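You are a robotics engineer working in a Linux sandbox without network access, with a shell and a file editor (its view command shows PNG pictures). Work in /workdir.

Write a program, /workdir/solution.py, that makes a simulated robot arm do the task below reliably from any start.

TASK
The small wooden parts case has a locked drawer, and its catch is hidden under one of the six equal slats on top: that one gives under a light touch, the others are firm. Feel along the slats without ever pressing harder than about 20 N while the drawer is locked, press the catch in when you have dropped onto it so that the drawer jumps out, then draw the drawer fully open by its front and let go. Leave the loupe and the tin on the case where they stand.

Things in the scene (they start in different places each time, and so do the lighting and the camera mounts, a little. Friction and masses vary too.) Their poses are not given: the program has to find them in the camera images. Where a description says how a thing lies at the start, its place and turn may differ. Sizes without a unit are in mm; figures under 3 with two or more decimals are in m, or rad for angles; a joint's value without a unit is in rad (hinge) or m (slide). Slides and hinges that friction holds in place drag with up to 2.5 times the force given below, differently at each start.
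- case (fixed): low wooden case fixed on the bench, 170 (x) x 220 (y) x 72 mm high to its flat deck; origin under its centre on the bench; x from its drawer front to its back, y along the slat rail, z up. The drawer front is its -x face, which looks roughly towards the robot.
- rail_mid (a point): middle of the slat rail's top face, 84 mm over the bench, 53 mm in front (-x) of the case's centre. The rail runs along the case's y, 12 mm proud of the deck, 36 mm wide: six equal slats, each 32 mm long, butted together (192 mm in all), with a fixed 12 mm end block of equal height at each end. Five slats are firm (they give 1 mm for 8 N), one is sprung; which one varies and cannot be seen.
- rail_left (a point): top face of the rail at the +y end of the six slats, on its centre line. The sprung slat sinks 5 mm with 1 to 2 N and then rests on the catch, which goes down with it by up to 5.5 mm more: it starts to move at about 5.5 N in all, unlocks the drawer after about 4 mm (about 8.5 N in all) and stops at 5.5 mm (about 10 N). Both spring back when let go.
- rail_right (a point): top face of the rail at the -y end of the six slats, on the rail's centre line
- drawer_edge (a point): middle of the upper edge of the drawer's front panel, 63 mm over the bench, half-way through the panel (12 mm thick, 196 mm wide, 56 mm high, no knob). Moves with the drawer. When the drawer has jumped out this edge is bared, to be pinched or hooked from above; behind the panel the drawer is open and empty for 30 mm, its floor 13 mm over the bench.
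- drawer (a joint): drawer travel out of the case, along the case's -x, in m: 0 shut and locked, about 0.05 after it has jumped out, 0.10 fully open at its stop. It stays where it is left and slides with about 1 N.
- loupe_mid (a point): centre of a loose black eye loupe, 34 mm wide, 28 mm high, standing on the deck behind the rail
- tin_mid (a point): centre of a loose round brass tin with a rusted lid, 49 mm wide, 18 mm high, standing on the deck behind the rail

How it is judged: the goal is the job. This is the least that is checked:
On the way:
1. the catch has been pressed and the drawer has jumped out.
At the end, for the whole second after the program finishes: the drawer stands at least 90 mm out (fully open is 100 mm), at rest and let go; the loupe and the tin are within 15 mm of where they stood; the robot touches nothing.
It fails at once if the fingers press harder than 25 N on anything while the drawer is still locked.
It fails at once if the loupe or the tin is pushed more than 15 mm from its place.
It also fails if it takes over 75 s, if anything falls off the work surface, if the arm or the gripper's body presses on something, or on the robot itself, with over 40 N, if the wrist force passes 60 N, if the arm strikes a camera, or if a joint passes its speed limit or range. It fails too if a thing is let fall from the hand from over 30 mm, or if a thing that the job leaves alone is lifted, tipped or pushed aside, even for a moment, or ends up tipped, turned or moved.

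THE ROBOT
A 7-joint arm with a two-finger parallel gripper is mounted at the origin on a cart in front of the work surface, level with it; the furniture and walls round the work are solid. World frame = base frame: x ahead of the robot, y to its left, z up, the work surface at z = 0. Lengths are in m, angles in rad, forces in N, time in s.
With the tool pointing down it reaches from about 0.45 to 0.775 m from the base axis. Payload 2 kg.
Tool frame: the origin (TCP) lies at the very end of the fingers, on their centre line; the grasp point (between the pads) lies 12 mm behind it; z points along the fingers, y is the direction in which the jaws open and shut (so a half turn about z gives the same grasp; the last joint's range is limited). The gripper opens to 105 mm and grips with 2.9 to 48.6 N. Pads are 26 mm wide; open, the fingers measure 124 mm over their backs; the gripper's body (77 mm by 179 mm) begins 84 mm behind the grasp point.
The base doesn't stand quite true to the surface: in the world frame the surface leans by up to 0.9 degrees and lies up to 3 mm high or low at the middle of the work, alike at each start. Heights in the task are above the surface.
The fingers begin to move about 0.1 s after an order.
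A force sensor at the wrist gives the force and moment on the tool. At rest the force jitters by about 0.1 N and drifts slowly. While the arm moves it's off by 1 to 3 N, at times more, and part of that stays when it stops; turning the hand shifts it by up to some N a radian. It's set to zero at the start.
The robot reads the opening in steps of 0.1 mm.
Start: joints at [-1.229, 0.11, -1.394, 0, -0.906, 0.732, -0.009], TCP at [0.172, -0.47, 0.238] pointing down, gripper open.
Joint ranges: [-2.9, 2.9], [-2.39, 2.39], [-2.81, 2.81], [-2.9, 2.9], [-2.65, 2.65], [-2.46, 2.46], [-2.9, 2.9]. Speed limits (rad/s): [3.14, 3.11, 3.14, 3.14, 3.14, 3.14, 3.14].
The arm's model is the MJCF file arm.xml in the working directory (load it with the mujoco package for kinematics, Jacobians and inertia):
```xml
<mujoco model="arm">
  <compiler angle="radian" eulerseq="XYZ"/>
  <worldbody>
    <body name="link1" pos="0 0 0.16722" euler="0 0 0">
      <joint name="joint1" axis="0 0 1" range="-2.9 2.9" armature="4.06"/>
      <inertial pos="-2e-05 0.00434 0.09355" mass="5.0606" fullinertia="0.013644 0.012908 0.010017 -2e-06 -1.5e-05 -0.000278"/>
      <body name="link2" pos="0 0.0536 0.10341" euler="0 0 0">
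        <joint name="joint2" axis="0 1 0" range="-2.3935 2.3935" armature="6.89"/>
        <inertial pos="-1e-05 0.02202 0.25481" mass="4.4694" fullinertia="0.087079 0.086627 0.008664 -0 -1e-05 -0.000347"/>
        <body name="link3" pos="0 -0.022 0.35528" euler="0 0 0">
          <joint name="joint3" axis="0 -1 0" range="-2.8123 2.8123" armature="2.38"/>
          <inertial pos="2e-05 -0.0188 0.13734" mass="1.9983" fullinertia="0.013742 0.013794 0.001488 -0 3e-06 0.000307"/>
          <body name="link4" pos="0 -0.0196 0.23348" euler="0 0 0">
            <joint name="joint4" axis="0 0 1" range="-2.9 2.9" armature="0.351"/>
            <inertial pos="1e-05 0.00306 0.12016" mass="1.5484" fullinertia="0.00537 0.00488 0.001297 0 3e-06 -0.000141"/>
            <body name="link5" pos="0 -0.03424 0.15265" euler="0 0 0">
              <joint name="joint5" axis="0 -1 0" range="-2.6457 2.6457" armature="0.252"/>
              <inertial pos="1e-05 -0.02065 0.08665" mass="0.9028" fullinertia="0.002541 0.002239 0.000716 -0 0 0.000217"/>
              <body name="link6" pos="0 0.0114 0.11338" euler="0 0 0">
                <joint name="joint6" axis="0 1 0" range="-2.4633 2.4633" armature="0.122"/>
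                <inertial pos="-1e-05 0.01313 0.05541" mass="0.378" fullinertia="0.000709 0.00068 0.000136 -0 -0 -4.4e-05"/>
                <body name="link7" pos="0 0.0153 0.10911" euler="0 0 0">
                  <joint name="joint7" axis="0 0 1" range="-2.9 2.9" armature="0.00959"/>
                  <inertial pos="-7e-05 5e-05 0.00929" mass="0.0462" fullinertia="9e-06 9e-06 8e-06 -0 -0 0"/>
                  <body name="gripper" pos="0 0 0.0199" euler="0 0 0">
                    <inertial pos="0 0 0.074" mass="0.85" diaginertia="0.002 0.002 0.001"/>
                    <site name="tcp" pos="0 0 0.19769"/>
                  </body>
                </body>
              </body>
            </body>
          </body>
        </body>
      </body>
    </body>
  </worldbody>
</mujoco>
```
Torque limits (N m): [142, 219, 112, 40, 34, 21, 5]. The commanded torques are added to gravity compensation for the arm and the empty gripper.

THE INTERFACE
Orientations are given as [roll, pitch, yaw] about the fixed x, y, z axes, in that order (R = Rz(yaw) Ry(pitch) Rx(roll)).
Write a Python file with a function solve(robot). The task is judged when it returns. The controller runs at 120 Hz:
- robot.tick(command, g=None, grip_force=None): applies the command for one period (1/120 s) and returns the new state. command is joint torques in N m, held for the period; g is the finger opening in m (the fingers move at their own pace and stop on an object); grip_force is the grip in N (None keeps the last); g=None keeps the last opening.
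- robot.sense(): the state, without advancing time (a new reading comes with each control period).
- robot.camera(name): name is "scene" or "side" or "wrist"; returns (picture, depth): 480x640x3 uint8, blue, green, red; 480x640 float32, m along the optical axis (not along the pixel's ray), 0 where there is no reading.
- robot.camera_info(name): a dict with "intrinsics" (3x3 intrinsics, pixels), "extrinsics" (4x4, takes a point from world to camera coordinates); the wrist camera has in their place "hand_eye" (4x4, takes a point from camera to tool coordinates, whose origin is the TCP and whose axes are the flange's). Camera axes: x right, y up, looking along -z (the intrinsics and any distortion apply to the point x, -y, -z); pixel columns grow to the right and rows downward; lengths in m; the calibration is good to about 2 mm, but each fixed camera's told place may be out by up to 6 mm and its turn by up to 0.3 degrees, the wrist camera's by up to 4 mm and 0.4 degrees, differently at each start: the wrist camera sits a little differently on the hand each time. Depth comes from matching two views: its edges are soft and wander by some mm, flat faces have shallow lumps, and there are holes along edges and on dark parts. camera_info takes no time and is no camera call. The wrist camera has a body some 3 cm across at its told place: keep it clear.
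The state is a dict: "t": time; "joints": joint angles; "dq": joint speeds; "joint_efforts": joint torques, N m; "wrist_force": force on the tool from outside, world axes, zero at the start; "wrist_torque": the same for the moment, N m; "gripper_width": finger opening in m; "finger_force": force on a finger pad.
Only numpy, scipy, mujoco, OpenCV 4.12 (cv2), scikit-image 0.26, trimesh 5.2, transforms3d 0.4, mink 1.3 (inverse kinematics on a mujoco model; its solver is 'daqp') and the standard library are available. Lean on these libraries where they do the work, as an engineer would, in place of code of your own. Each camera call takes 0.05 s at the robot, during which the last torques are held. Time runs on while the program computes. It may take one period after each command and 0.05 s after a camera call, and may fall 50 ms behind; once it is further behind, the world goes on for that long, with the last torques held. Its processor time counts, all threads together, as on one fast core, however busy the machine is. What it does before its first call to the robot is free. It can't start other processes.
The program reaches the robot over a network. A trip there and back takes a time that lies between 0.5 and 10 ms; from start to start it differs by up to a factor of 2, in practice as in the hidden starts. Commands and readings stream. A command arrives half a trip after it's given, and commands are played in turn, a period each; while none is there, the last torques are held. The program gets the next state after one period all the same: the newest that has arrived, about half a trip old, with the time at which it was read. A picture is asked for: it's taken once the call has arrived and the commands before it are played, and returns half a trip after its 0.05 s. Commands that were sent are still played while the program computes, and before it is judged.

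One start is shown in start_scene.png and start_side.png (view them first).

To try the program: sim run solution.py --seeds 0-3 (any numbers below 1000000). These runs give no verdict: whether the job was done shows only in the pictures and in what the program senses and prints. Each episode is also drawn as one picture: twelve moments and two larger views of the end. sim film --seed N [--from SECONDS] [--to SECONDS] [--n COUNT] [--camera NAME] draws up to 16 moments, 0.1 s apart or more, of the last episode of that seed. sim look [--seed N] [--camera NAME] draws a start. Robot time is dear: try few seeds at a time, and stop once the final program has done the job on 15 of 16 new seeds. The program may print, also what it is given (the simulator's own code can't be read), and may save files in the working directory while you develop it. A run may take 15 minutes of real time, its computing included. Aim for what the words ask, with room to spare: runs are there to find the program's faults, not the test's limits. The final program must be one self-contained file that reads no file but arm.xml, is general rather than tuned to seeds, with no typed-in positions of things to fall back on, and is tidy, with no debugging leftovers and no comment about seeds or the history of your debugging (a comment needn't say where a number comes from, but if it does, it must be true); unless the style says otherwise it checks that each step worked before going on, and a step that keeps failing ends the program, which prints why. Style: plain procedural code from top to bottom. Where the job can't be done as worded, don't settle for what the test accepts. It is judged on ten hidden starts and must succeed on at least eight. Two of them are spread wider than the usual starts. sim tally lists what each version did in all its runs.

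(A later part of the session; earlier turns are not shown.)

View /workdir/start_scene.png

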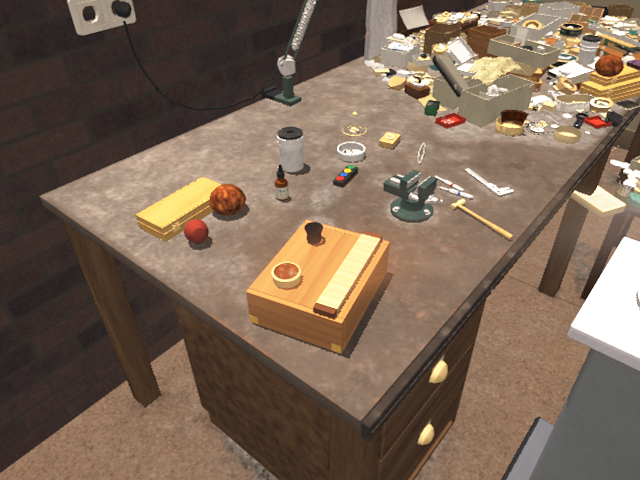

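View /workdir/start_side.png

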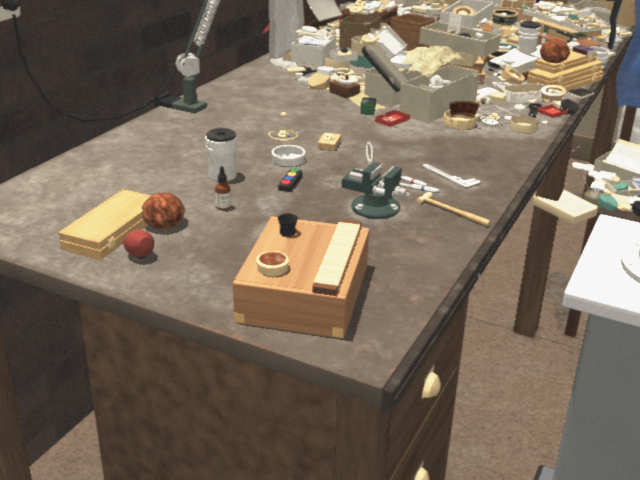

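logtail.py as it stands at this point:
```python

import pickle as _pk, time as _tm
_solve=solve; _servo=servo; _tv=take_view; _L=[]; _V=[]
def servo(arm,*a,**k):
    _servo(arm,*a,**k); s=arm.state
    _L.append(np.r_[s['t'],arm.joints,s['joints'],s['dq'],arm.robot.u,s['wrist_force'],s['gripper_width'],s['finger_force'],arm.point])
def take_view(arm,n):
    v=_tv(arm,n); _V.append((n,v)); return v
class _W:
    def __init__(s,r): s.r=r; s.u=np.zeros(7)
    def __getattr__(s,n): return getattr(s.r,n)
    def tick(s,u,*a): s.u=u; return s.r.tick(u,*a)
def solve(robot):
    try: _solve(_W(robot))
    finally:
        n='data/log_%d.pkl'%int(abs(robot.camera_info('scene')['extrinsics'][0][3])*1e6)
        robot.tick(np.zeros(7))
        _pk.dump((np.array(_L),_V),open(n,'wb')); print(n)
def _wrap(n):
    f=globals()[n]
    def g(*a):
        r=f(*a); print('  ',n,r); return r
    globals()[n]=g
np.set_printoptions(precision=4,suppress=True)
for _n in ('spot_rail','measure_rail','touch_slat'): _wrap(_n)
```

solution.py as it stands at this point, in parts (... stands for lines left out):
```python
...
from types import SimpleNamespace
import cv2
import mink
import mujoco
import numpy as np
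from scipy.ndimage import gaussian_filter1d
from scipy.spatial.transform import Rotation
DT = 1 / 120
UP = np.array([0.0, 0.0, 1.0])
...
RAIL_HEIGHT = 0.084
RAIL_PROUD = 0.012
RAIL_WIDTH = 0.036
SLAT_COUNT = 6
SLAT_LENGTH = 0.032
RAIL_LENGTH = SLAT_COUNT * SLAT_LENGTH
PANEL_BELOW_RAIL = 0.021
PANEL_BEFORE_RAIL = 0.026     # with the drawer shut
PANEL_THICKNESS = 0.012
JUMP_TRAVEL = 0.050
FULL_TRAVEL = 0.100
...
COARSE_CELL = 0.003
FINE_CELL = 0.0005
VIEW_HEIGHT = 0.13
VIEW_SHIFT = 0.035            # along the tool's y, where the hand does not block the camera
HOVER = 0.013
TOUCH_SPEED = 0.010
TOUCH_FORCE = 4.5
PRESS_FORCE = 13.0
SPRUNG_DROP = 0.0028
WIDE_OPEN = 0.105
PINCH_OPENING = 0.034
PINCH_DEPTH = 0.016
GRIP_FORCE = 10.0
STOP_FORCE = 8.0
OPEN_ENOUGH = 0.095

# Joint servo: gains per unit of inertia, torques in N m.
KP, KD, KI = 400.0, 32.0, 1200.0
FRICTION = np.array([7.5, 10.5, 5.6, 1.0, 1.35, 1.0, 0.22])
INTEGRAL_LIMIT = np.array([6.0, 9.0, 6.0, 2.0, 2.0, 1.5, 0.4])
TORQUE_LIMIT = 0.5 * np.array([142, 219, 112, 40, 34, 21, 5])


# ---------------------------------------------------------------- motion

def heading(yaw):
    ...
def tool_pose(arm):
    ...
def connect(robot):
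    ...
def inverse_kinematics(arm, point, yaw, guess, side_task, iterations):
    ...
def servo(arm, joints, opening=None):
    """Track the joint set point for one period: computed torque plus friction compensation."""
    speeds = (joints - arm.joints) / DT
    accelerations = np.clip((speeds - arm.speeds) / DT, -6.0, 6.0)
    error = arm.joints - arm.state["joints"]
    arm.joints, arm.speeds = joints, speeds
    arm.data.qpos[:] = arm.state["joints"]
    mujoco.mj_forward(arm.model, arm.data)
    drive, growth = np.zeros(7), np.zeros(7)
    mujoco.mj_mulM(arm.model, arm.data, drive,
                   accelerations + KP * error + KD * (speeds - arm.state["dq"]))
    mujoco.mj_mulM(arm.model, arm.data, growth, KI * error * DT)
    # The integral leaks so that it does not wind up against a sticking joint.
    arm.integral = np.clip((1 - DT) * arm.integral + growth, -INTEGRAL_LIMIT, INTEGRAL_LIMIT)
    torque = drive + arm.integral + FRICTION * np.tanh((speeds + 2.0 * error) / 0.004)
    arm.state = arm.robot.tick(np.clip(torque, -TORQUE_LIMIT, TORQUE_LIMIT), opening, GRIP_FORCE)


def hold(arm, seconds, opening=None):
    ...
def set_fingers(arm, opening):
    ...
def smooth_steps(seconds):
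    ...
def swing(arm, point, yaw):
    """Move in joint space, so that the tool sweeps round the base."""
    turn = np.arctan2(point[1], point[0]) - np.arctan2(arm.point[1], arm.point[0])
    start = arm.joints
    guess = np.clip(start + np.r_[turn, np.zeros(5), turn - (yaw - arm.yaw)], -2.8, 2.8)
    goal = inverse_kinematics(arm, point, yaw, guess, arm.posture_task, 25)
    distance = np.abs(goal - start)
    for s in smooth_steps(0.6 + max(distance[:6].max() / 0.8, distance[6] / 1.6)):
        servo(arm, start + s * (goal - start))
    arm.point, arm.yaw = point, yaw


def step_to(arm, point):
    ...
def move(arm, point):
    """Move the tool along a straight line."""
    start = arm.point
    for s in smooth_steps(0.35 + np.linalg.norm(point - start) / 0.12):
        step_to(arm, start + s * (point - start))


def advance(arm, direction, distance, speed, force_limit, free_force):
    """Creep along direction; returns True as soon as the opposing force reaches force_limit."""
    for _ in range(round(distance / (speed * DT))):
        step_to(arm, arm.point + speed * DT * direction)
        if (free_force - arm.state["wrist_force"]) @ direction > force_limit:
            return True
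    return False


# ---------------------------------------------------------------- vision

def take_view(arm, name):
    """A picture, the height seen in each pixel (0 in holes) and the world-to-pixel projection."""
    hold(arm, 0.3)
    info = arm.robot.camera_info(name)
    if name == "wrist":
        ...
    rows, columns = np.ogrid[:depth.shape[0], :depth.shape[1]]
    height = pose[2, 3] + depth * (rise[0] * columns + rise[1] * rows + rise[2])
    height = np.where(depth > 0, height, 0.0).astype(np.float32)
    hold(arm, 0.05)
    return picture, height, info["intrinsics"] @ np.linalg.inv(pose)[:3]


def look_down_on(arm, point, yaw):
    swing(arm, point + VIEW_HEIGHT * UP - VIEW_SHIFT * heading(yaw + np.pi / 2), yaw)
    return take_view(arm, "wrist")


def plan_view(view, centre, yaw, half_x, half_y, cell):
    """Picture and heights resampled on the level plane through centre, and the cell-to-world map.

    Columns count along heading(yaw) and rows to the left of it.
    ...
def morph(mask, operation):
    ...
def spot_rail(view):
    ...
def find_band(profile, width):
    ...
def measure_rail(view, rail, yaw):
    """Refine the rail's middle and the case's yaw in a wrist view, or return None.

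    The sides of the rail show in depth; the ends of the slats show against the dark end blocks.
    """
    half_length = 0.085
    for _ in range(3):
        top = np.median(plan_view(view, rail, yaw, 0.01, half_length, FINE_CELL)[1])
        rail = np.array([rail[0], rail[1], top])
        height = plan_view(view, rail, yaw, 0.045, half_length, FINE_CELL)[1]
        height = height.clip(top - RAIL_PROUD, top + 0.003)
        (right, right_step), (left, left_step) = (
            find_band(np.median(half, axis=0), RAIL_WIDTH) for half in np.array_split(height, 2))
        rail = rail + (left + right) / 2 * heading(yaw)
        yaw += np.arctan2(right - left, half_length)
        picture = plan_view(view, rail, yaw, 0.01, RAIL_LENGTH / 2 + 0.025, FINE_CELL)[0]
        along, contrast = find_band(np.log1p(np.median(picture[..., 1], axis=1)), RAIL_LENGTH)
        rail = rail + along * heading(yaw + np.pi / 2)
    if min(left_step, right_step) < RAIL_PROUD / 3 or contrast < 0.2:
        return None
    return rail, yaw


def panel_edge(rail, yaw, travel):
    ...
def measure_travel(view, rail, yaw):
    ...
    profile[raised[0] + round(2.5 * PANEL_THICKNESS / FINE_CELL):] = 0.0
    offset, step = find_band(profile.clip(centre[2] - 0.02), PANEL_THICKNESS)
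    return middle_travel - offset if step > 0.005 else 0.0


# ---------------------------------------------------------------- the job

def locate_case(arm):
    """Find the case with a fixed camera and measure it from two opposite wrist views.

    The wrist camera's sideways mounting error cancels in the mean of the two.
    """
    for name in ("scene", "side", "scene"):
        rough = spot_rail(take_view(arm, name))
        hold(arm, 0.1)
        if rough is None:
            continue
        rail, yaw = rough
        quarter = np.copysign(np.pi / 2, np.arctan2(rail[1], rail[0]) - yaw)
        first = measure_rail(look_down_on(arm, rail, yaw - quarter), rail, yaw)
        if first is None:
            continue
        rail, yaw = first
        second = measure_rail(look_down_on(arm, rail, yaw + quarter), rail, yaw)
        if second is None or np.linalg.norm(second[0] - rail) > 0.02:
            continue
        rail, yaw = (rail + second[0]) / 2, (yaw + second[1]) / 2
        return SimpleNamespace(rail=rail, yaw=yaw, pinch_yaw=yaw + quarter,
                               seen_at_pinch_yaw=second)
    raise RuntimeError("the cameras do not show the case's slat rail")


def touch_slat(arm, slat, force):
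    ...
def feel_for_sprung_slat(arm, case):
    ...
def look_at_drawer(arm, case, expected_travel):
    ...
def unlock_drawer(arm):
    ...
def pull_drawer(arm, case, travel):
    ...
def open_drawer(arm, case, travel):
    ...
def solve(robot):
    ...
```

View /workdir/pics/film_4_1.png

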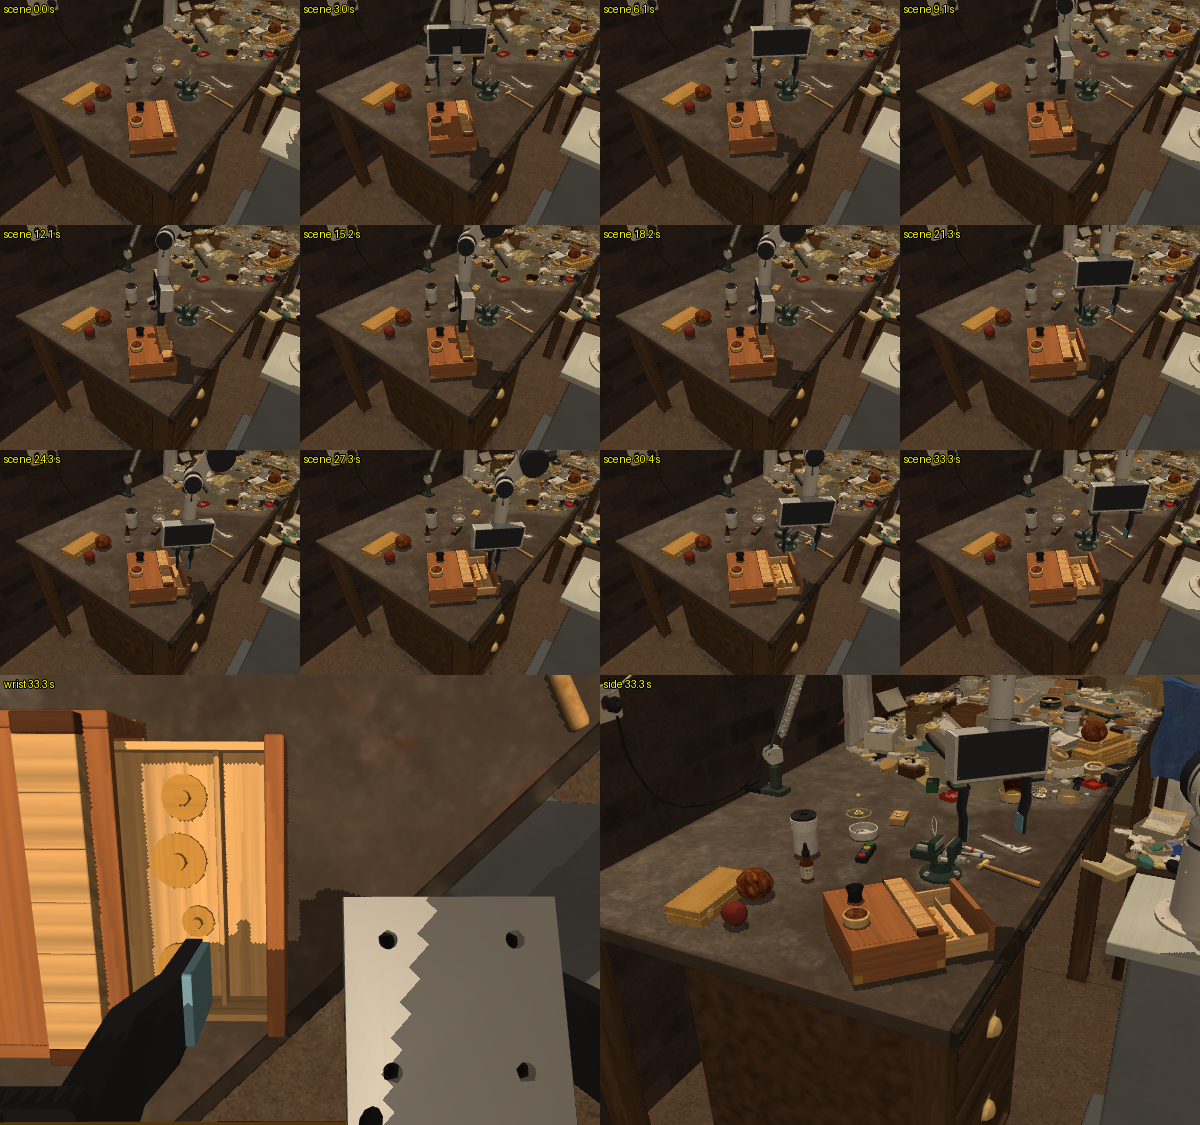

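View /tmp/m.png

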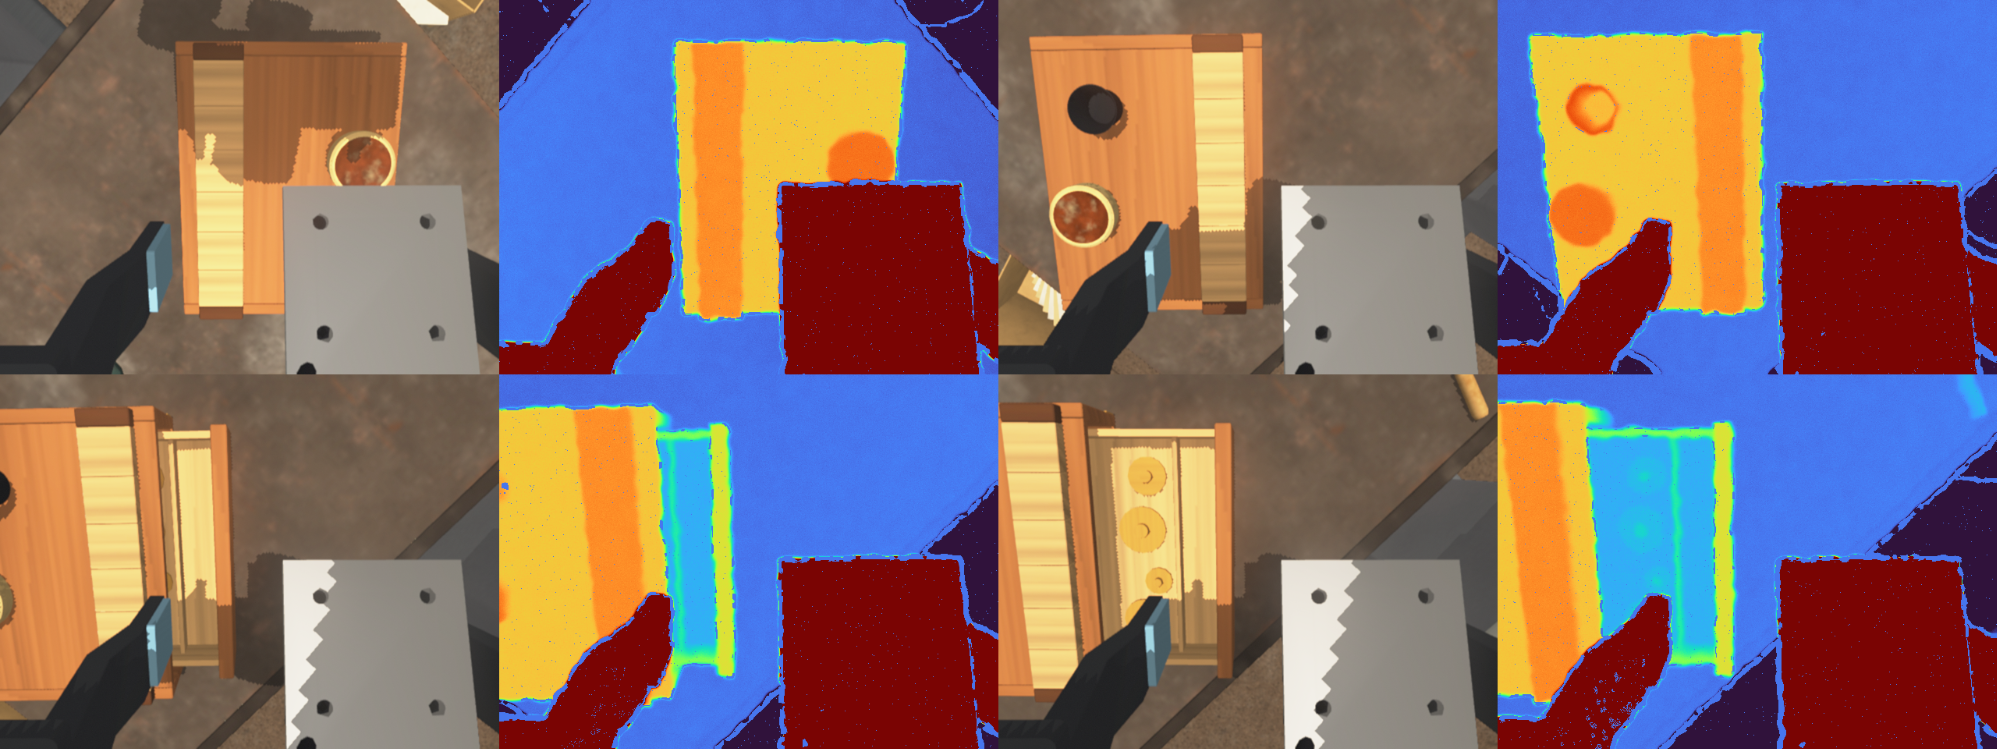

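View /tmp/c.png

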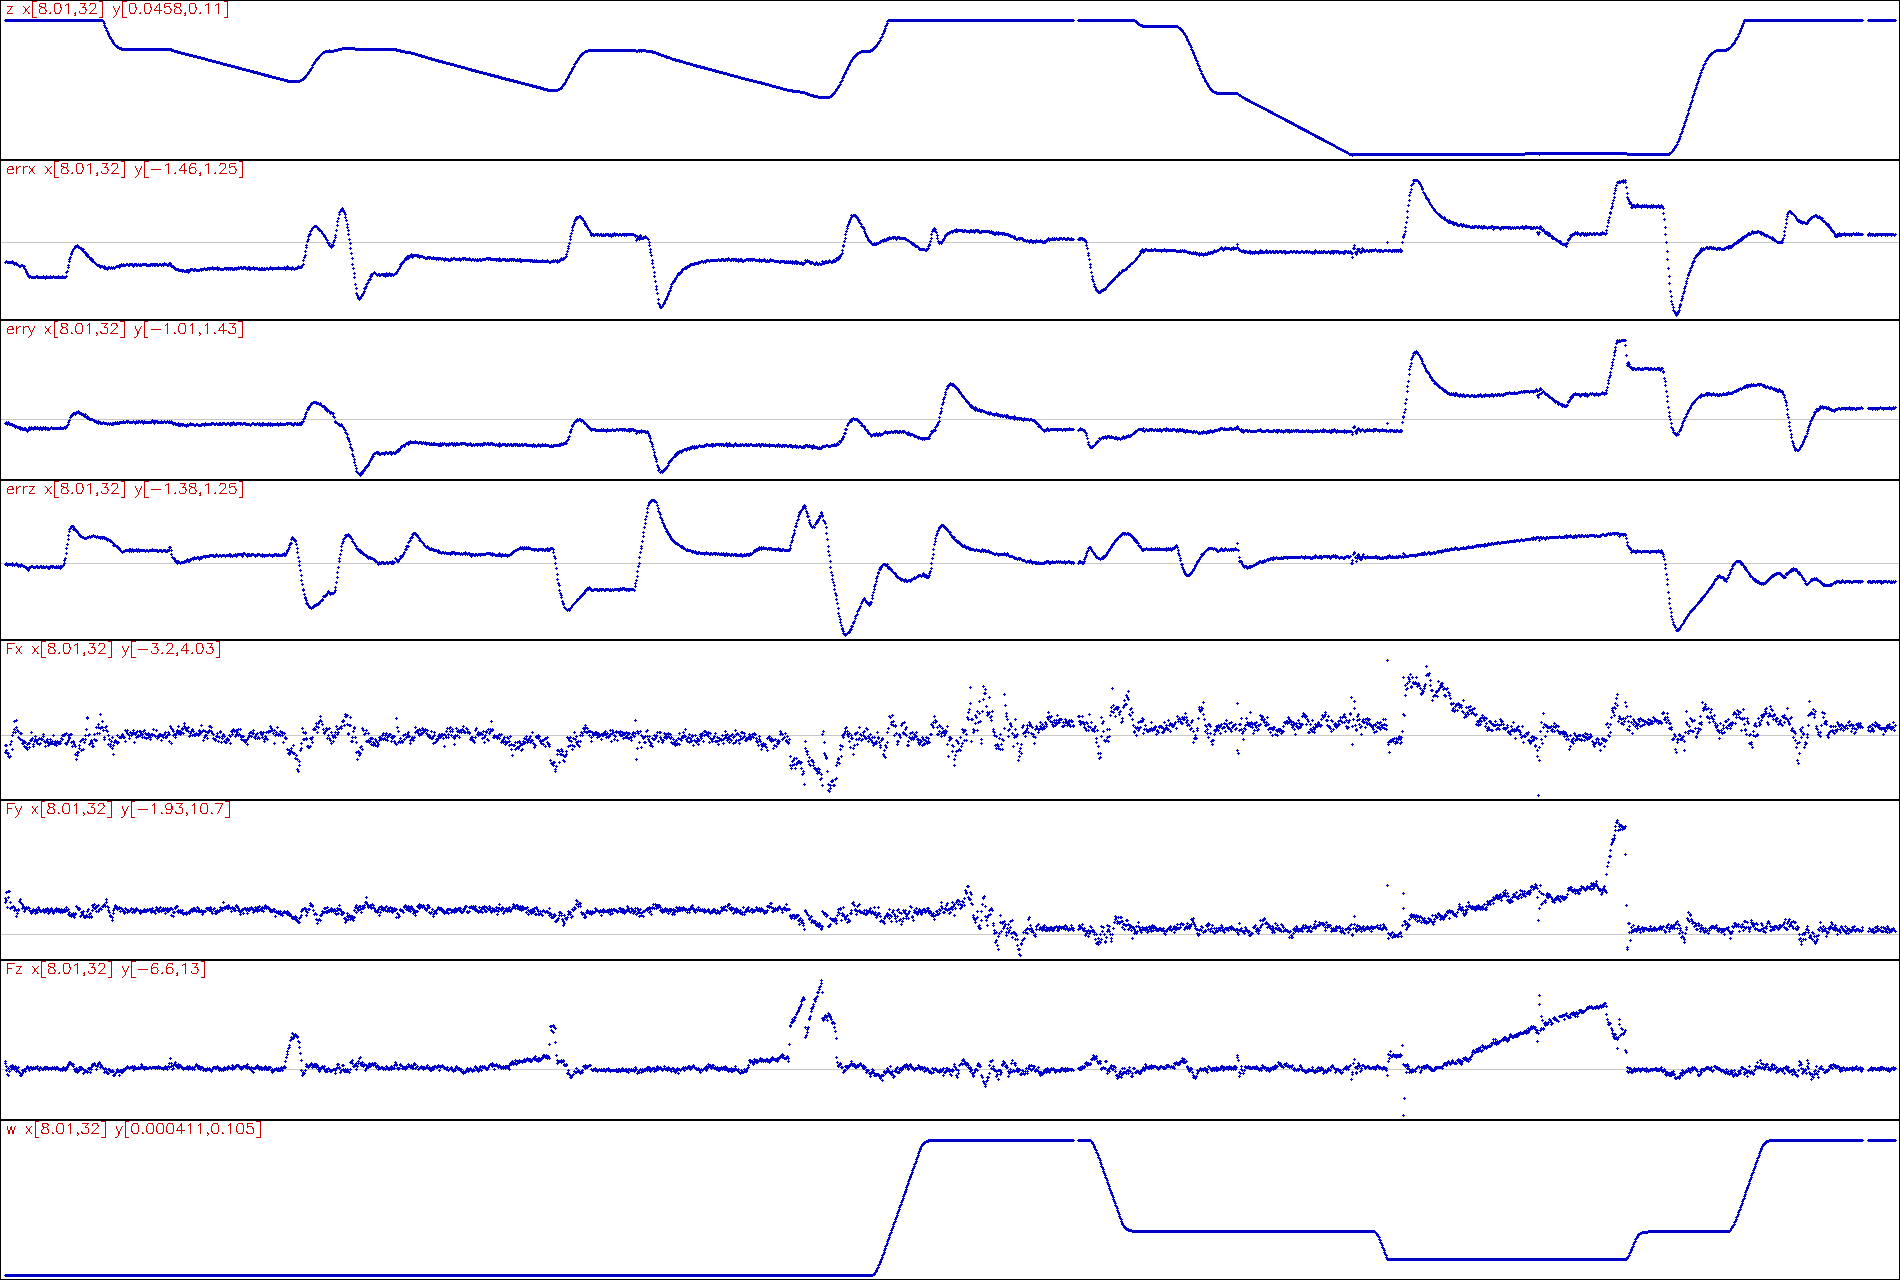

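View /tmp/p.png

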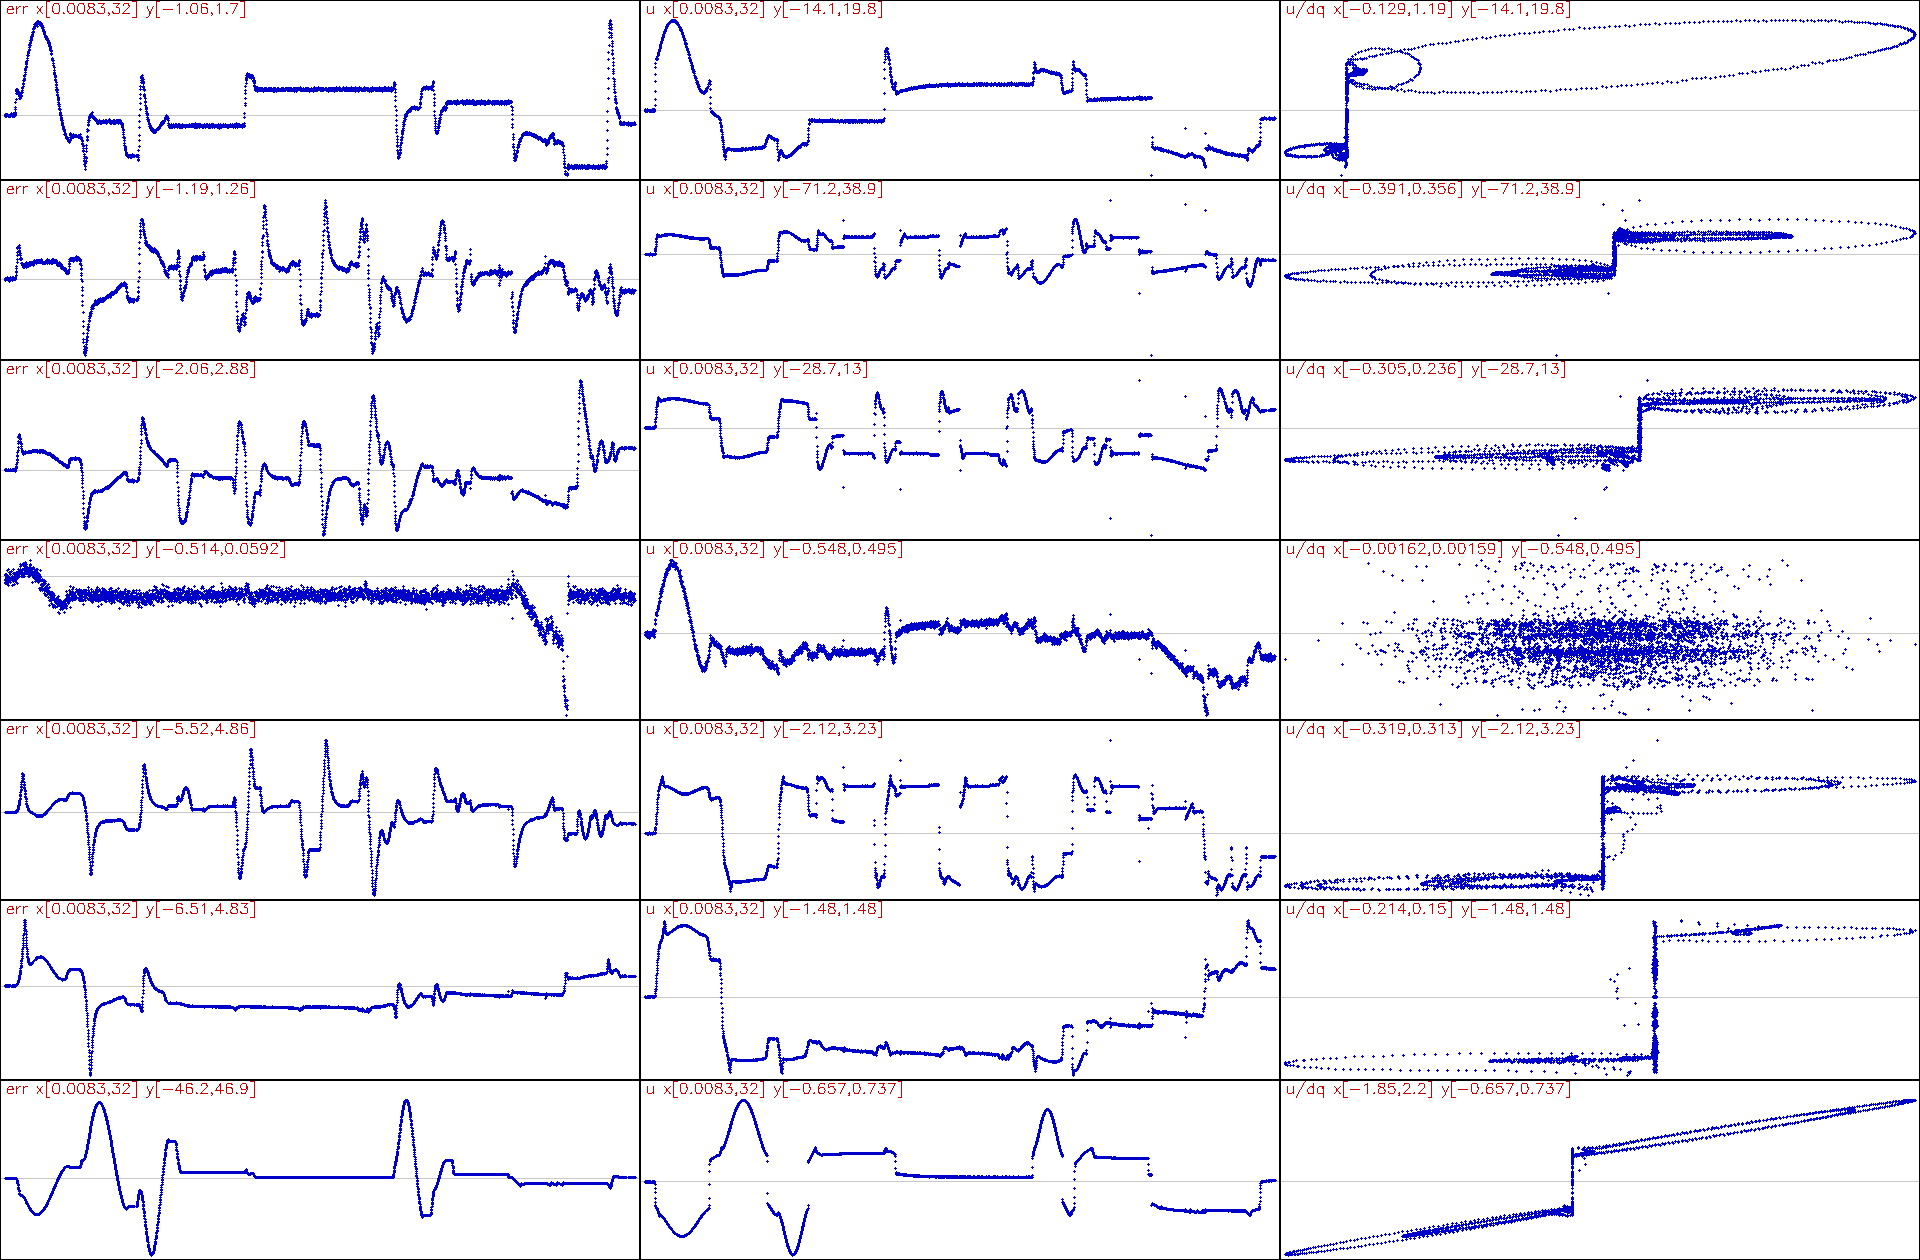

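```bash
cd /workdir; cat > /tmp/z.py <<'E'
import pickle,sys,mujoco,numpy as np
np.set_printoptions(precision=2,suppress=True)
L,V=pickle.load(open(sys.argv[1],'rb'))
m=mujoco.MjModel.from_xml_path('arm.xml');d=mujoco.MjData(m)
def fk(q): d.qpos[:]=q;mujoco.mj_kinematics(m,d);return d.site_xpos[0].copy()
for l in L[(L[:,0]>float(sys.argv[2]))&(L[:,0]<float(sys.argv[3]))][::3]: print('%.3f'%l[0],fk(l[8:15])*1e3,l[29:32],l[32:34]*[1e3,1])
E
python /tmp/z.py data/log_634573.pkl 17.35 18.7
```

```bash
cd /workdir; sim film --seed 1 --from 17.8 --to 18.6 --n 9 --camera side; sim film --seed 1 --from 17.3 --to 18.5 --n 4 --camera wrist
```

```text
17.358 [522.91 279.49  82.43] [ 0.14  1.96 -0.11] [0.41 0.  ]
17.383 [522.88 279.49  82.15] [-0.12  2.47 -0.47] [0.41 0.  ]
17.408 [522.89 279.5   81.91] [-0.29  2.13 -0.28] [0.41 0.  ]
17.433 [522.91 279.49  81.68] [-0.18  2.31  0.14] [0.41 0.  ]
17.458 [522.9  279.48  81.42] [0.06 2.14 1.24] [0.41 0.51]
17.483 [522.91 279.5   81.19] [-0.13  2.28  1.11] [0.41 0.53]
17.508 [522.9  279.49  80.98] [-0.12  2.17  0.68] [0.41 0.54]
17.533 [522.88 279.48  80.74] [0.03 2.25 1.19] [0.41 0.55]
17.558 [522.88 279.48  80.52] [-0.34  2.29  1.02] [0.41 0.56]
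17.583 [522.87 279.49  80.29] [-0.09  2.23  1.23] [0.41 0.57]
17.608 [522.88 279.5   80.06] [-0.78  2.34  1.39] [0.41 0.58]
17.633 [522.89 279.48  79.8 ] [-0.41  2.17  1.29] [0.41 0.6 ]
17.658 [522.88 279.48  79.55] [-0.6   2.16  1.11] [0.41 0.61]
17.683 [522.87 279.48  79.28] [-0.79  2.23  1.37] [0.41 0.62]
17.708 [522.87 279.5   79.04] [-0.18  2.51  1.03] [0.41 0.64]
17.733 [522.89 279.48  78.79] [-0.16  2.52  1.47] [0.41 0.65]
17.758 [522.88 279.48  78.53] [-0.29  2.39  1.41] [0.41 0.66]
17.783 [522.86 279.47  78.28] [-0.21  2.45  1.46] [0.41 0.67]
17.808 [522.87 279.47  78.04] [-0.35  2.24  1.64] [0.41 0.69]
17.833 [522.86 279.47  77.78] [-0.45  2.55  1.59] [0.41 0.7 ]
17.858 [522.86 279.48  77.51] [0.18 2.43 1.82] [0.41 0.71]
17.883 [522.86 279.47  77.25] [0.06 2.29 2.13] [0.41 0.72]
17.908 [522.86 279.47  77.01] [-0.14  2.29  1.64] [0.41 0.74]
17.933 [522.88 279.48  76.76] [-0.28  2.76  1.64] [0.41 0.75]
17.958 [522.86 279.47  76.5 ] [-0.39  2.37  1.21] [0.41 0.76]
17.983 [522.85 279.46  76.35] [-1.63  1.64  6.38] [0.41 3.18]
18.008 [522.87 279.46  76.25] [-1.38  1.77  6.85] [0.41 3.43]
18.033 [522.84 279.47  76.16] [-1.57  1.47  7.54] [0.41 3.61]
18.058 [522.86 279.45  76.04] [-1.25  1.75  7.92] [0.41 3.84]
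18.083 [522.84 279.45  75.92] [-1.44  1.29  8.45] [0.41 4.12]
18.108 [522.83 279.47  75.75] [-1.53  1.48  9.14] [0.41 4.47]
18.133 [522.82 279.45  75.56] [-2.09  1.32 10.1 ] [0.41 4.89]
18.158 [522.83 279.45  75.39] [-2.61  0.46 10.08] [0.41 4.81]
18.183 [522.87 279.49  75.02] [-0.85  2.01  4.94] [0.41 2.26]
18.208 [522.87 279.47  74.67] [-1.38  1.78  6.02] [0.41 2.95]
18.233 [522.83 279.47  74.26] [-1.62  1.53  7.71] [0.41 3.72]
18.258 [522.84 279.42  73.96] [-1.33  1.28  8.88] [0.41 4.3 ]
18.283 [522.82 279.45  73.71] [-1.76  1.19 10.08] [0.41 4.77]
18.308 [522.85 279.45  73.55] [-1.82  0.85 10.37] [0.41 5.16]
18.333 [522.82 279.43  73.34] [-1.78  0.78 11.07] [0.41 5.52]
18.358 [522.81 279.43  73.17] [-2.35  0.8  11.95] [0.41 5.91]
18.383 [522.83 279.44  73.03] [-2.71  0.77 11.16] [0.41 5.53]
18.408 [522.84 279.46  72.96] [-0.4   1.84  7.27] [0.41 3.7 ]
18.433 [522.85 279.48  73.03] [-1.21  1.62  7.47] [0.41 3.56]
18.458 [522.86 279.47  73.08] [-2.65  0.74  7.88] [0.41 3.98]
18.483 [522.87 279.46  73.44] [-2.87  0.94  7.64] [0.41 3.78]
18.508 [522.85 279.49  74.12] [-2.48  1.32  6.66] [0.41 3.45]
18.533 [522.87 279.49  75.15] [-2.7   1.19  6.69] [0.41 3.  ]
18.558 [522.89 279.49  76.45] [-2.34  0.97  4.46] [0.41 2.3 ]
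18.583 [522.92 279.5   77.89] [-1.24  2.04  0.55] [0.41 0.59]
18.608 [522.97 279.54  79.55] [-0.76  2.41  0.85] [0.41 0.5 ]
18.633 [523.02 279.59  81.35] [-0.6   1.93  0.35] [0.41 0.4 ]
18.658 [523.19 279.65  83.27] [-0.1   1.84 -0.38] [0.41 0.  ]
18.683 [523.42 279.77  85.25] [0.19 1.51 0.42] [0.41 0.  ]
```

```text
picture: /workdir/pics/part_0_1.png
picture: /workdir/pics/part_1_1.png
```

View /workdir/pics/part_0_1.png

View /workdir/pics/part_1_1.png

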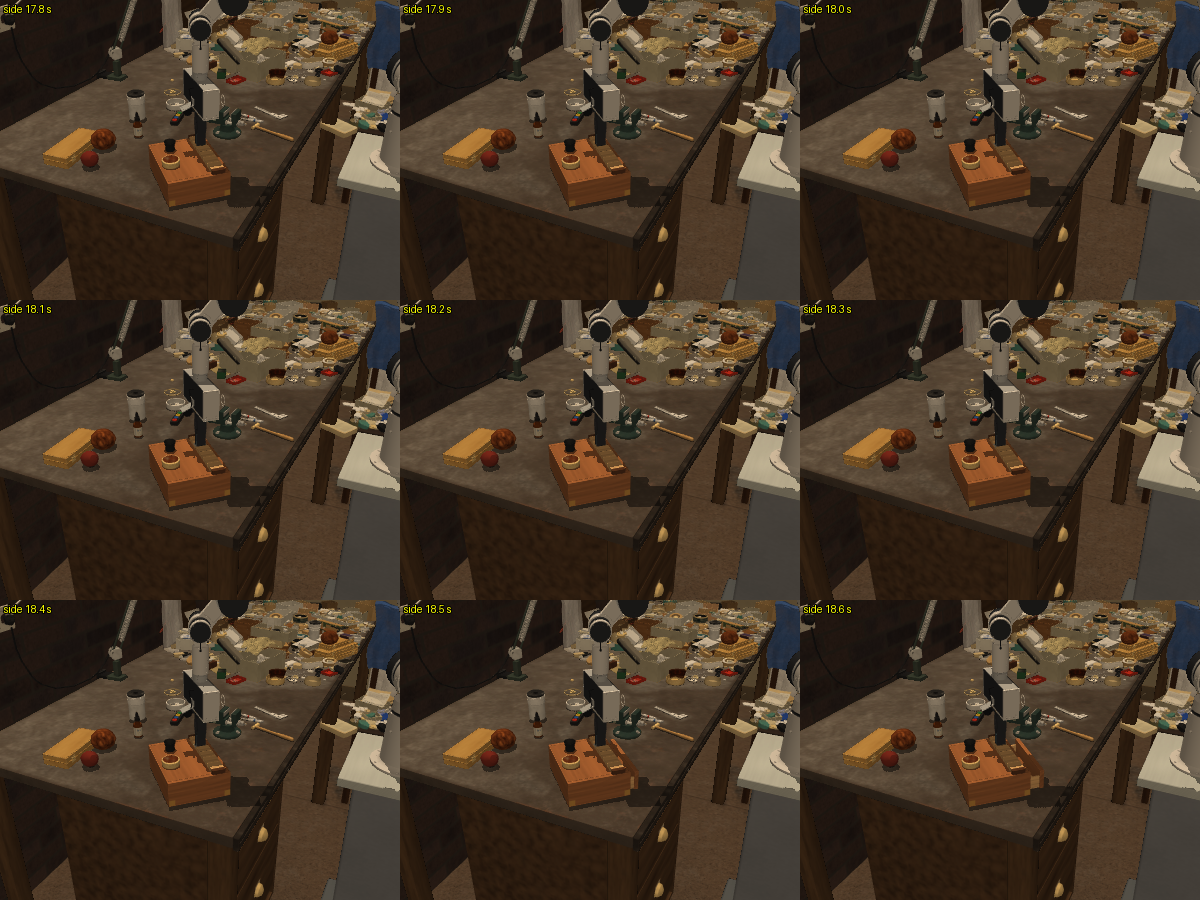

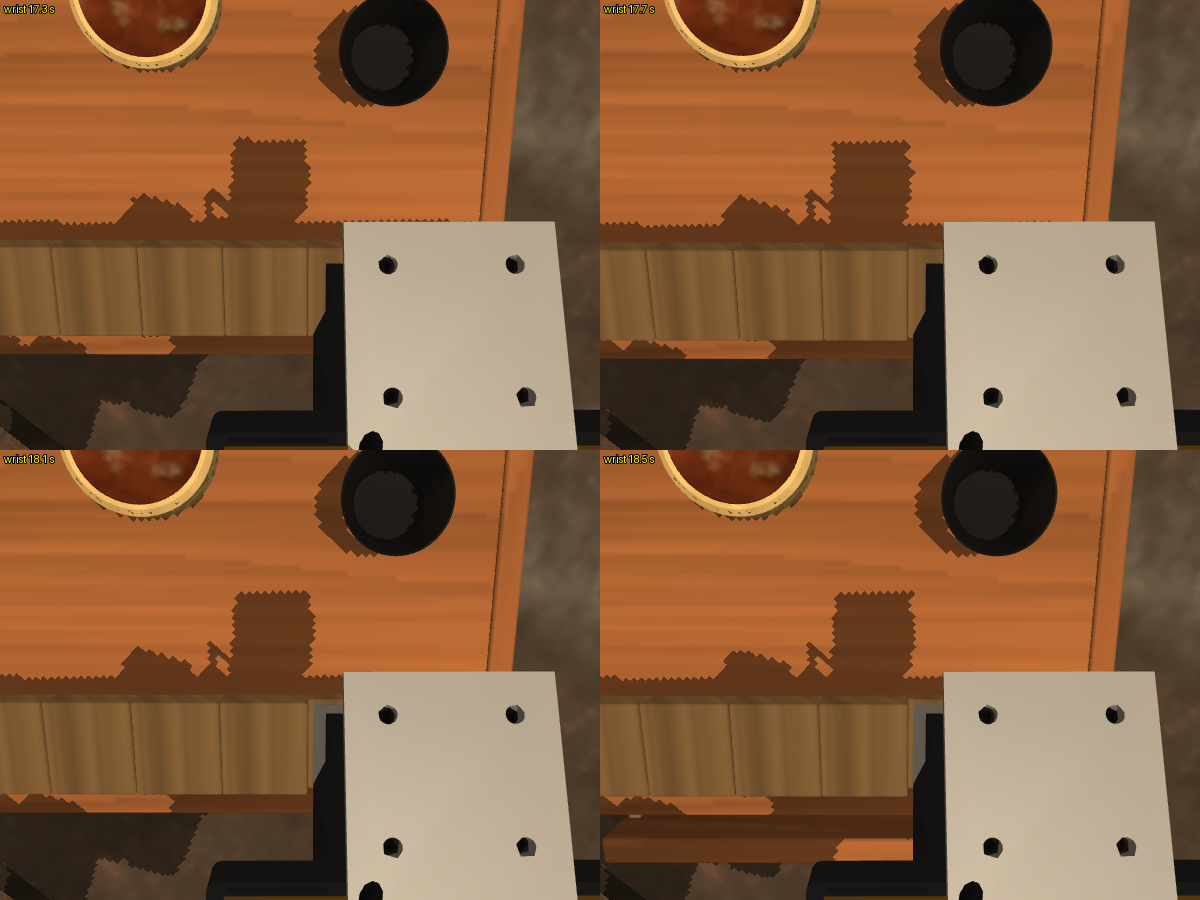

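```bash
cd /workdir; cat > /tmp/e.py <<'E'
s=open('solution.py').read()
def r(a,b):
    global s
    assert s.count(a)==1,a
    s=s.replace(a,b)
r("PRESS_FORCE = 13.0\n","PRESS_FORCE = 17.0\nPRESS_DEPTH = 0.0065          # the catch's stroke and a little for the arm's give\n")
r("STOP_FORCE = 8.0\n","STOP_FORCE = 8.0\nPULL_GIVE = 0.0004            # m/s per N across the pull\n")
r("INTEGRAL_LIMIT = ","VISCOSITY = np.array([0.0, 0.0, 0.0, 0.0, 0.0, 0.0, 0.18])\nINTEGRAL_LIMIT = ")
r("    torque = drive + arm.integral + FRICTION * np.tanh((speeds + 2.0 * error) / 0.004)\n",
  "    friction = FRICTION * np.tanh((speeds + 2.0 * error) / 0.004) + VISCOSITY * speeds\n    torque = drive + arm.integral + friction\n")
r("distance[6] / 1.6","distance[6] / 1.4")
a=s.index("def advance");b=s.index("# ---------------------------------------------------------------- vision")
s=s[:a]+'''def advance(arm, direction, distance, speed, force_limit, free_force, give=0.0):
    """Creep along direction, yielding to sideways force by give.

    Returns True as soon as the opposing force reaches force_limit.
    """
    for _ in range(round(distance / (speed * DT))):
        force = arm.state["wrist_force"] - free_force
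        if -force @ direction > force_limit:
            return True
        sideways = force - (force @ direction) * direction
        step_to(arm, arm.point + (speed * direction + give * sideways) * DT)
    return False


'''+s[b:]
r('''def look_down_on(arm, point, yaw):
''','''def look_down_on(arm, point, yaw):
    """A wrist view of point from above, between the open fingers."""
    hold(arm, DT, WIDE_OPEN)
''')
s=s[:s.index("def locate_case")]+'''def spot_case(arm):
    """Rough middle of the rail and yaw of the case, from the fixed cameras."""
    for name in ("scene", "side", "scene", "side"):
        rough = spot_rail(take_view(arm, name))
        if rough is not None:
            return rough
    raise RuntimeError("the fixed cameras do not show the case's slat rail")


def measure_case(arm, rail, yaw):
    """Measure the rail in two opposite wrist views.

    The wrist camera's sideways mounting error cancels in the mean of the two.
    """
    quarter = np.copysign(np.pi / 2, np.arctan2(rail[1], rail[0]) - yaw)
    sightings = []
    for turn in (-quarter, quarter):
        for _ in range(3):
            rail, yaw, clear = measure_rail(look_down_on(arm, rail, yaw + turn), rail, yaw)
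            if clear:
                break
        else:
            raise RuntimeError("the wrist camera does not show the slat rail clearly")
        sightings.append((rail, yaw))
    (first_rail, first_yaw), _ = sightings
    if np.linalg.norm(rail - first_rail) > 0.022 or abs(yaw - first_yaw) > 0.05:
        raise RuntimeError("the two wrist views of the rail disagree")
    rail, yaw = (rail + first_rail) / 2, (yaw + first_yaw) / 2
    return SimpleNamespace(rail=rail, yaw=yaw, pinch_yaw=yaw + quarter,
                           seen_at_pinch_yaw=sightings[1])


def push_down(arm, point, depth, force):
    """Go over point, push to depth below it or until force is met, and lift off again.

    Returns the height at which the force was met, or None.
    """
    above = np.array([point[0], point[1], arm.point[2]])
    move(arm, above)
    met = advance(arm, -UP, above[2] - point[2] + depth, TOUCH_SPEED, force, hold(arm, 0.2))
    height = tool_pose(arm)[2, 3]
    move(arm, above)
    return height if met else None


def feel_for_sprung_slat(arm, case):
    """Touch the slats in turn until one lies lower than its neighbour.

    Returns the point where that slat rests on the catch, or None if all are firm.
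    """
    offsets = (np.arange(SLAT_COUNT) - (SLAT_COUNT - 1) / 2) * SLAT_LENGTH
    slats = case.rail + np.outer(offsets, heading(case.yaw + np.pi / 2))
    hold(arm, DT, 0.0)
    swing(arm, slats[0] + 0.06 * UP, case.yaw)
    if set_fingers(arm, 0.0) > 0.003:
        raise RuntimeError("the fingers do not shut")
    move(arm, slats[0] + HOVER * UP)
    for index in range(SLAT_COUNT):
        height = push_down(arm, slats[index], 0.02, TOUCH_FORCE)
        if height is None:
            raise RuntimeError("the fingers met nothing where the rail was seen")
        slats[index, 2] = height
        drop = slats[max(index - 1, 0), 2] - height
        if abs(drop) > SPRUNG_DROP:
            sprung = index if drop > 0 else index - 1
            print(f"slat {sprung + 1} gives by {1000 * abs(drop):.1f} mm")
            return slats[sprung]
    return None


def look_at_drawer(arm, case, expected_travel):
    """Rise clear of the case and measure how far the drawer stands out."""
    move(arm, np.array([arm.point[0], arm.point[1], case.rail[2] + 0.06]))
    view = look_down_on(arm, panel_edge(case.rail, case.yaw, expected_travel), case.pinch_yaw)
    travel = measure_travel(view, *case.seen_at_pinch_yaw)
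    print(f"the drawer stands {1000 * travel:.0f} mm out")
    return travel


def unlock_drawer(arm, rail, yaw):
    """Find and press the catch; returns the case and the travel the drawer has jumped to."""
    for _ in range(2):
        case = measure_case(arm, rail, yaw)
        rail, yaw = case.rail, case.yaw
        slat = feel_for_sprung_slat(arm, case)
        if slat is not None:
            push_down(arm, slat, PRESS_DEPTH, PRESS_FORCE)
        travel = look_at_drawer(arm, case, JUMP_TRAVEL)
        if travel > 0:
            return case, travel
    raise RuntimeError("no slat gives" if slat is None else "the drawer does not jump out")


def pull_drawer(arm, case, travel):
    """Pinch the front panel from above, draw it to its stop and let go."""
    edge = panel_edge(case.rail, case.yaw, travel)
    outward = -heading(case.yaw)
    hold(arm, DT, PINCH_OPENING)
    swing(arm, edge + 0.045 * UP, case.pinch_yaw)
    set_fingers(arm, PINCH_OPENING)
    move(arm, edge + HOVER * UP)
    if advance(arm, -UP, HOVER + PINCH_DEPTH, PULL_SPEED, STOP_FORCE, hold(arm, 0.2)):
        print("the fingers met something on the way down to the drawer's front")
        return
    free_force = hold(arm, 0.2)
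    if abs(set_fingers(arm, 0.0) - PANEL_THICKNESS) < 0.004:
        clear_run = FULL_TRAVEL - travel - 0.008
        advance(arm, outward, clear_run, PULL_SPEED, 2 * STOP_FORCE, free_force, PULL_GIVE)
        advance(arm, outward, 0.016, TOUCH_SPEED, STOP_FORCE, free_force, PULL_GIVE)
    else:
        print("the fingers did not close on the drawer's front")
    set_fingers(arm, PINCH_OPENING)


def open_drawer(arm, case, travel):
    """Pull until the wrist camera shows the drawer fully open."""
    for _ in range(3):
        if travel < 0.035:
            raise RuntimeError("the drawer's front is not bared enough to pinch")
        pull_drawer(arm, case, travel)
        travel = look_at_drawer(arm, case, FULL_TRAVEL)
        if travel >= OPEN_ENOUGH:
            return
    raise RuntimeError("the drawer does not come fully open")


def solve(robot):
    arm = connect(robot)
    try:
        rail, yaw = spot_case(arm)
        case, travel = unlock_drawer(arm, rail, yaw)
        open_drawer(arm, case, travel)
        print("done: the drawer is open and let go")
    except RuntimeError as reason:
        print(f"stopped: {reason}")
    hold(arm, 0.3)
'''
r("STOP_FORCE = 8.0\n","PULL_SPEED = 0.022\nSTOP_FORCE = 8.0\n")
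r('''in a wrist view, or return None.

    The sides of the rail show in depth; the ends of the slats show against the dark end blocks.
''','''in a wrist view.

    The sides of the rail show in depth; the ends of the slats show against the dark end blocks.
    The third value returned tells whether all four edges were clear.
''')
r('''        rail = np.array([rail[0], rail[1], top])
''','''        if abs(top - RAIL_HEIGHT) > 0.025:
            return rail, yaw, False
        rail = np.array([rail[0], rail[1], top])
''')
r('''        rail = rail + (left + right) / 2''','''        if min(left_step, right_step) < RAIL_PROUD / 3:
            return rail, yaw, False
        rail = rail + (left + right) / 2''')
r('''    if min(left_step, right_step) < RAIL_PROUD / 3 or contrast < 0.2:
        return None
    return rail, yaw
''','''    return rail, yaw, contrast > 0.2
''')
open('solution.py','w').write(s)
E
python /tmp/e.py; sed -i "s/'touch_slat'/'push_down'/" logtail.py; cat solution.py logtail.py > exp.py; sim run exp.py --seeds 2-5
```

```text
seed 2: ran (37.63 s)
  peaks (forces smoothed over 0.04 s; joint_speed as a share of its limit): {'wrist_N': 15.8, 'joint_speed': 0.66}
  printed:
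       spot_rail (array([0.5791, 0.2726, 0.084 ]), np.float64(-0.06442679361703374))
       measure_rail (array([0.5878, 0.2575, 0.0795]), np.float64(-0.07030907871241068), np.True_)
       measure_rail (array([0.591 , 0.2523, 0.0796]), np.float64(-0.07030907871241068), np.True_)
       push_down 0.08080662639840971
       push_down 0.08059484665941094
       push_down 0.08041150536479963
       push_down 0.0758800831875806
    slat 4 gives by 4.5 mm
       push_down None
    the drawer stands 50 mm out
    the drawer stands 100 mm out
    done: the drawer is open and let go
    data/log_593628.pkl
seed 3: ran (43.48 s)
  peaks (forces smoothed over 0.04 s; joint_speed as a share of its limit): {'wrist_N': 16.91, 'joint_speed': 0.66}
  printed:
       spot_rail (array([0.4494, 0.3257, 0.084 ]), np.float64(0.19739556394651792))
       measure_rail (array([0.4488, 0.321 , 0.0849]), np.float64(0.19739556394651792), np.True_)
       measure_rail (array([0.4491, 0.322 , 0.0849]), np.float64(0.19739556394651792), np.True_)
       push_down 0.08142851429455361
       push_down 0.08134572442964058
       push_down 0.08125146942942962
       push_down 0.08116206849170077
       push_down 0.07668125177342039
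    slat 5 gives by 4.5 mm
       push_down 0.07106481987377813
    the drawer stands 46 mm out
    the drawer stands 100 mm out
    done: the drawer is open and let go
    data/log_609552.pkl
seed 4: ran (33.14 s)
  peaks (forces smoothed over 0.04 s; joint_speed as a share of its limit): {'wrist_N': 17.79, 'joint_speed': 0.66}
  printed:
       spot_rail (array([0.5085, 0.3089, 0.084 ]), np.float64(-0.08090403759746279))
       measure_rail (array([0.5097, 0.3048, 0.0812]), np.float64(-0.08090403759746279), np.True_)
       measure_rail (array([0.5111, 0.3077, 0.0812]), np.float64(-0.07502175250208584), np.True_)
       push_down 0.07683458932236256
       push_down 0.08100043618017858
    slat 1 gives by 4.2 mm
       push_down 0.07123601125058765
    the drawer stands 49 mm out
    the drawer stands 100 mm out
    done: the drawer is open and let go
    data/log_613882.pkl
seed 5: ran (40.2 s)
  peaks (forces smoothed over 0.04 s; joint_speed as a share of its limit): {'wrist_N': 16.33, 'joint_speed': 0.66}
  printed:
       spot_rail (array([0.5706, 0.2723, 0.084 ]), np.float64(0.1243550004878402))
       measure_rail (array([0.5663, 0.2647, 0.0795]), np.float64(0.11847271539246328), np.True_)
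       measure_rail (array([0.5693, 0.2716, 0.0795]), np.float64(0.11259043029708633), np.True_)
       push_down 0.08078524698980152
       push_down 0.08068469305956491
       push_down 0.08047631604983452
       push_down 0.08049404068395119
       push_down 0.07585471806293337
    slat 5 gives by 4.6 mm
       push_down None
    the drawer stands 50 mm out
    the drawer stands 100 mm out
    done: the drawer is open and let go
    data/log_634894.pkl
seed 2 drawn, picture: /workdir/pics/film_8_2.png
seed 3 drawn, picture: /workdir/pics/film_8_3.png
seed 4 drawn, picture: /workdir/pics/film_8_4.png
seed 5 drawn, picture: /workdir/pics/film_8_5.png
4 run
```

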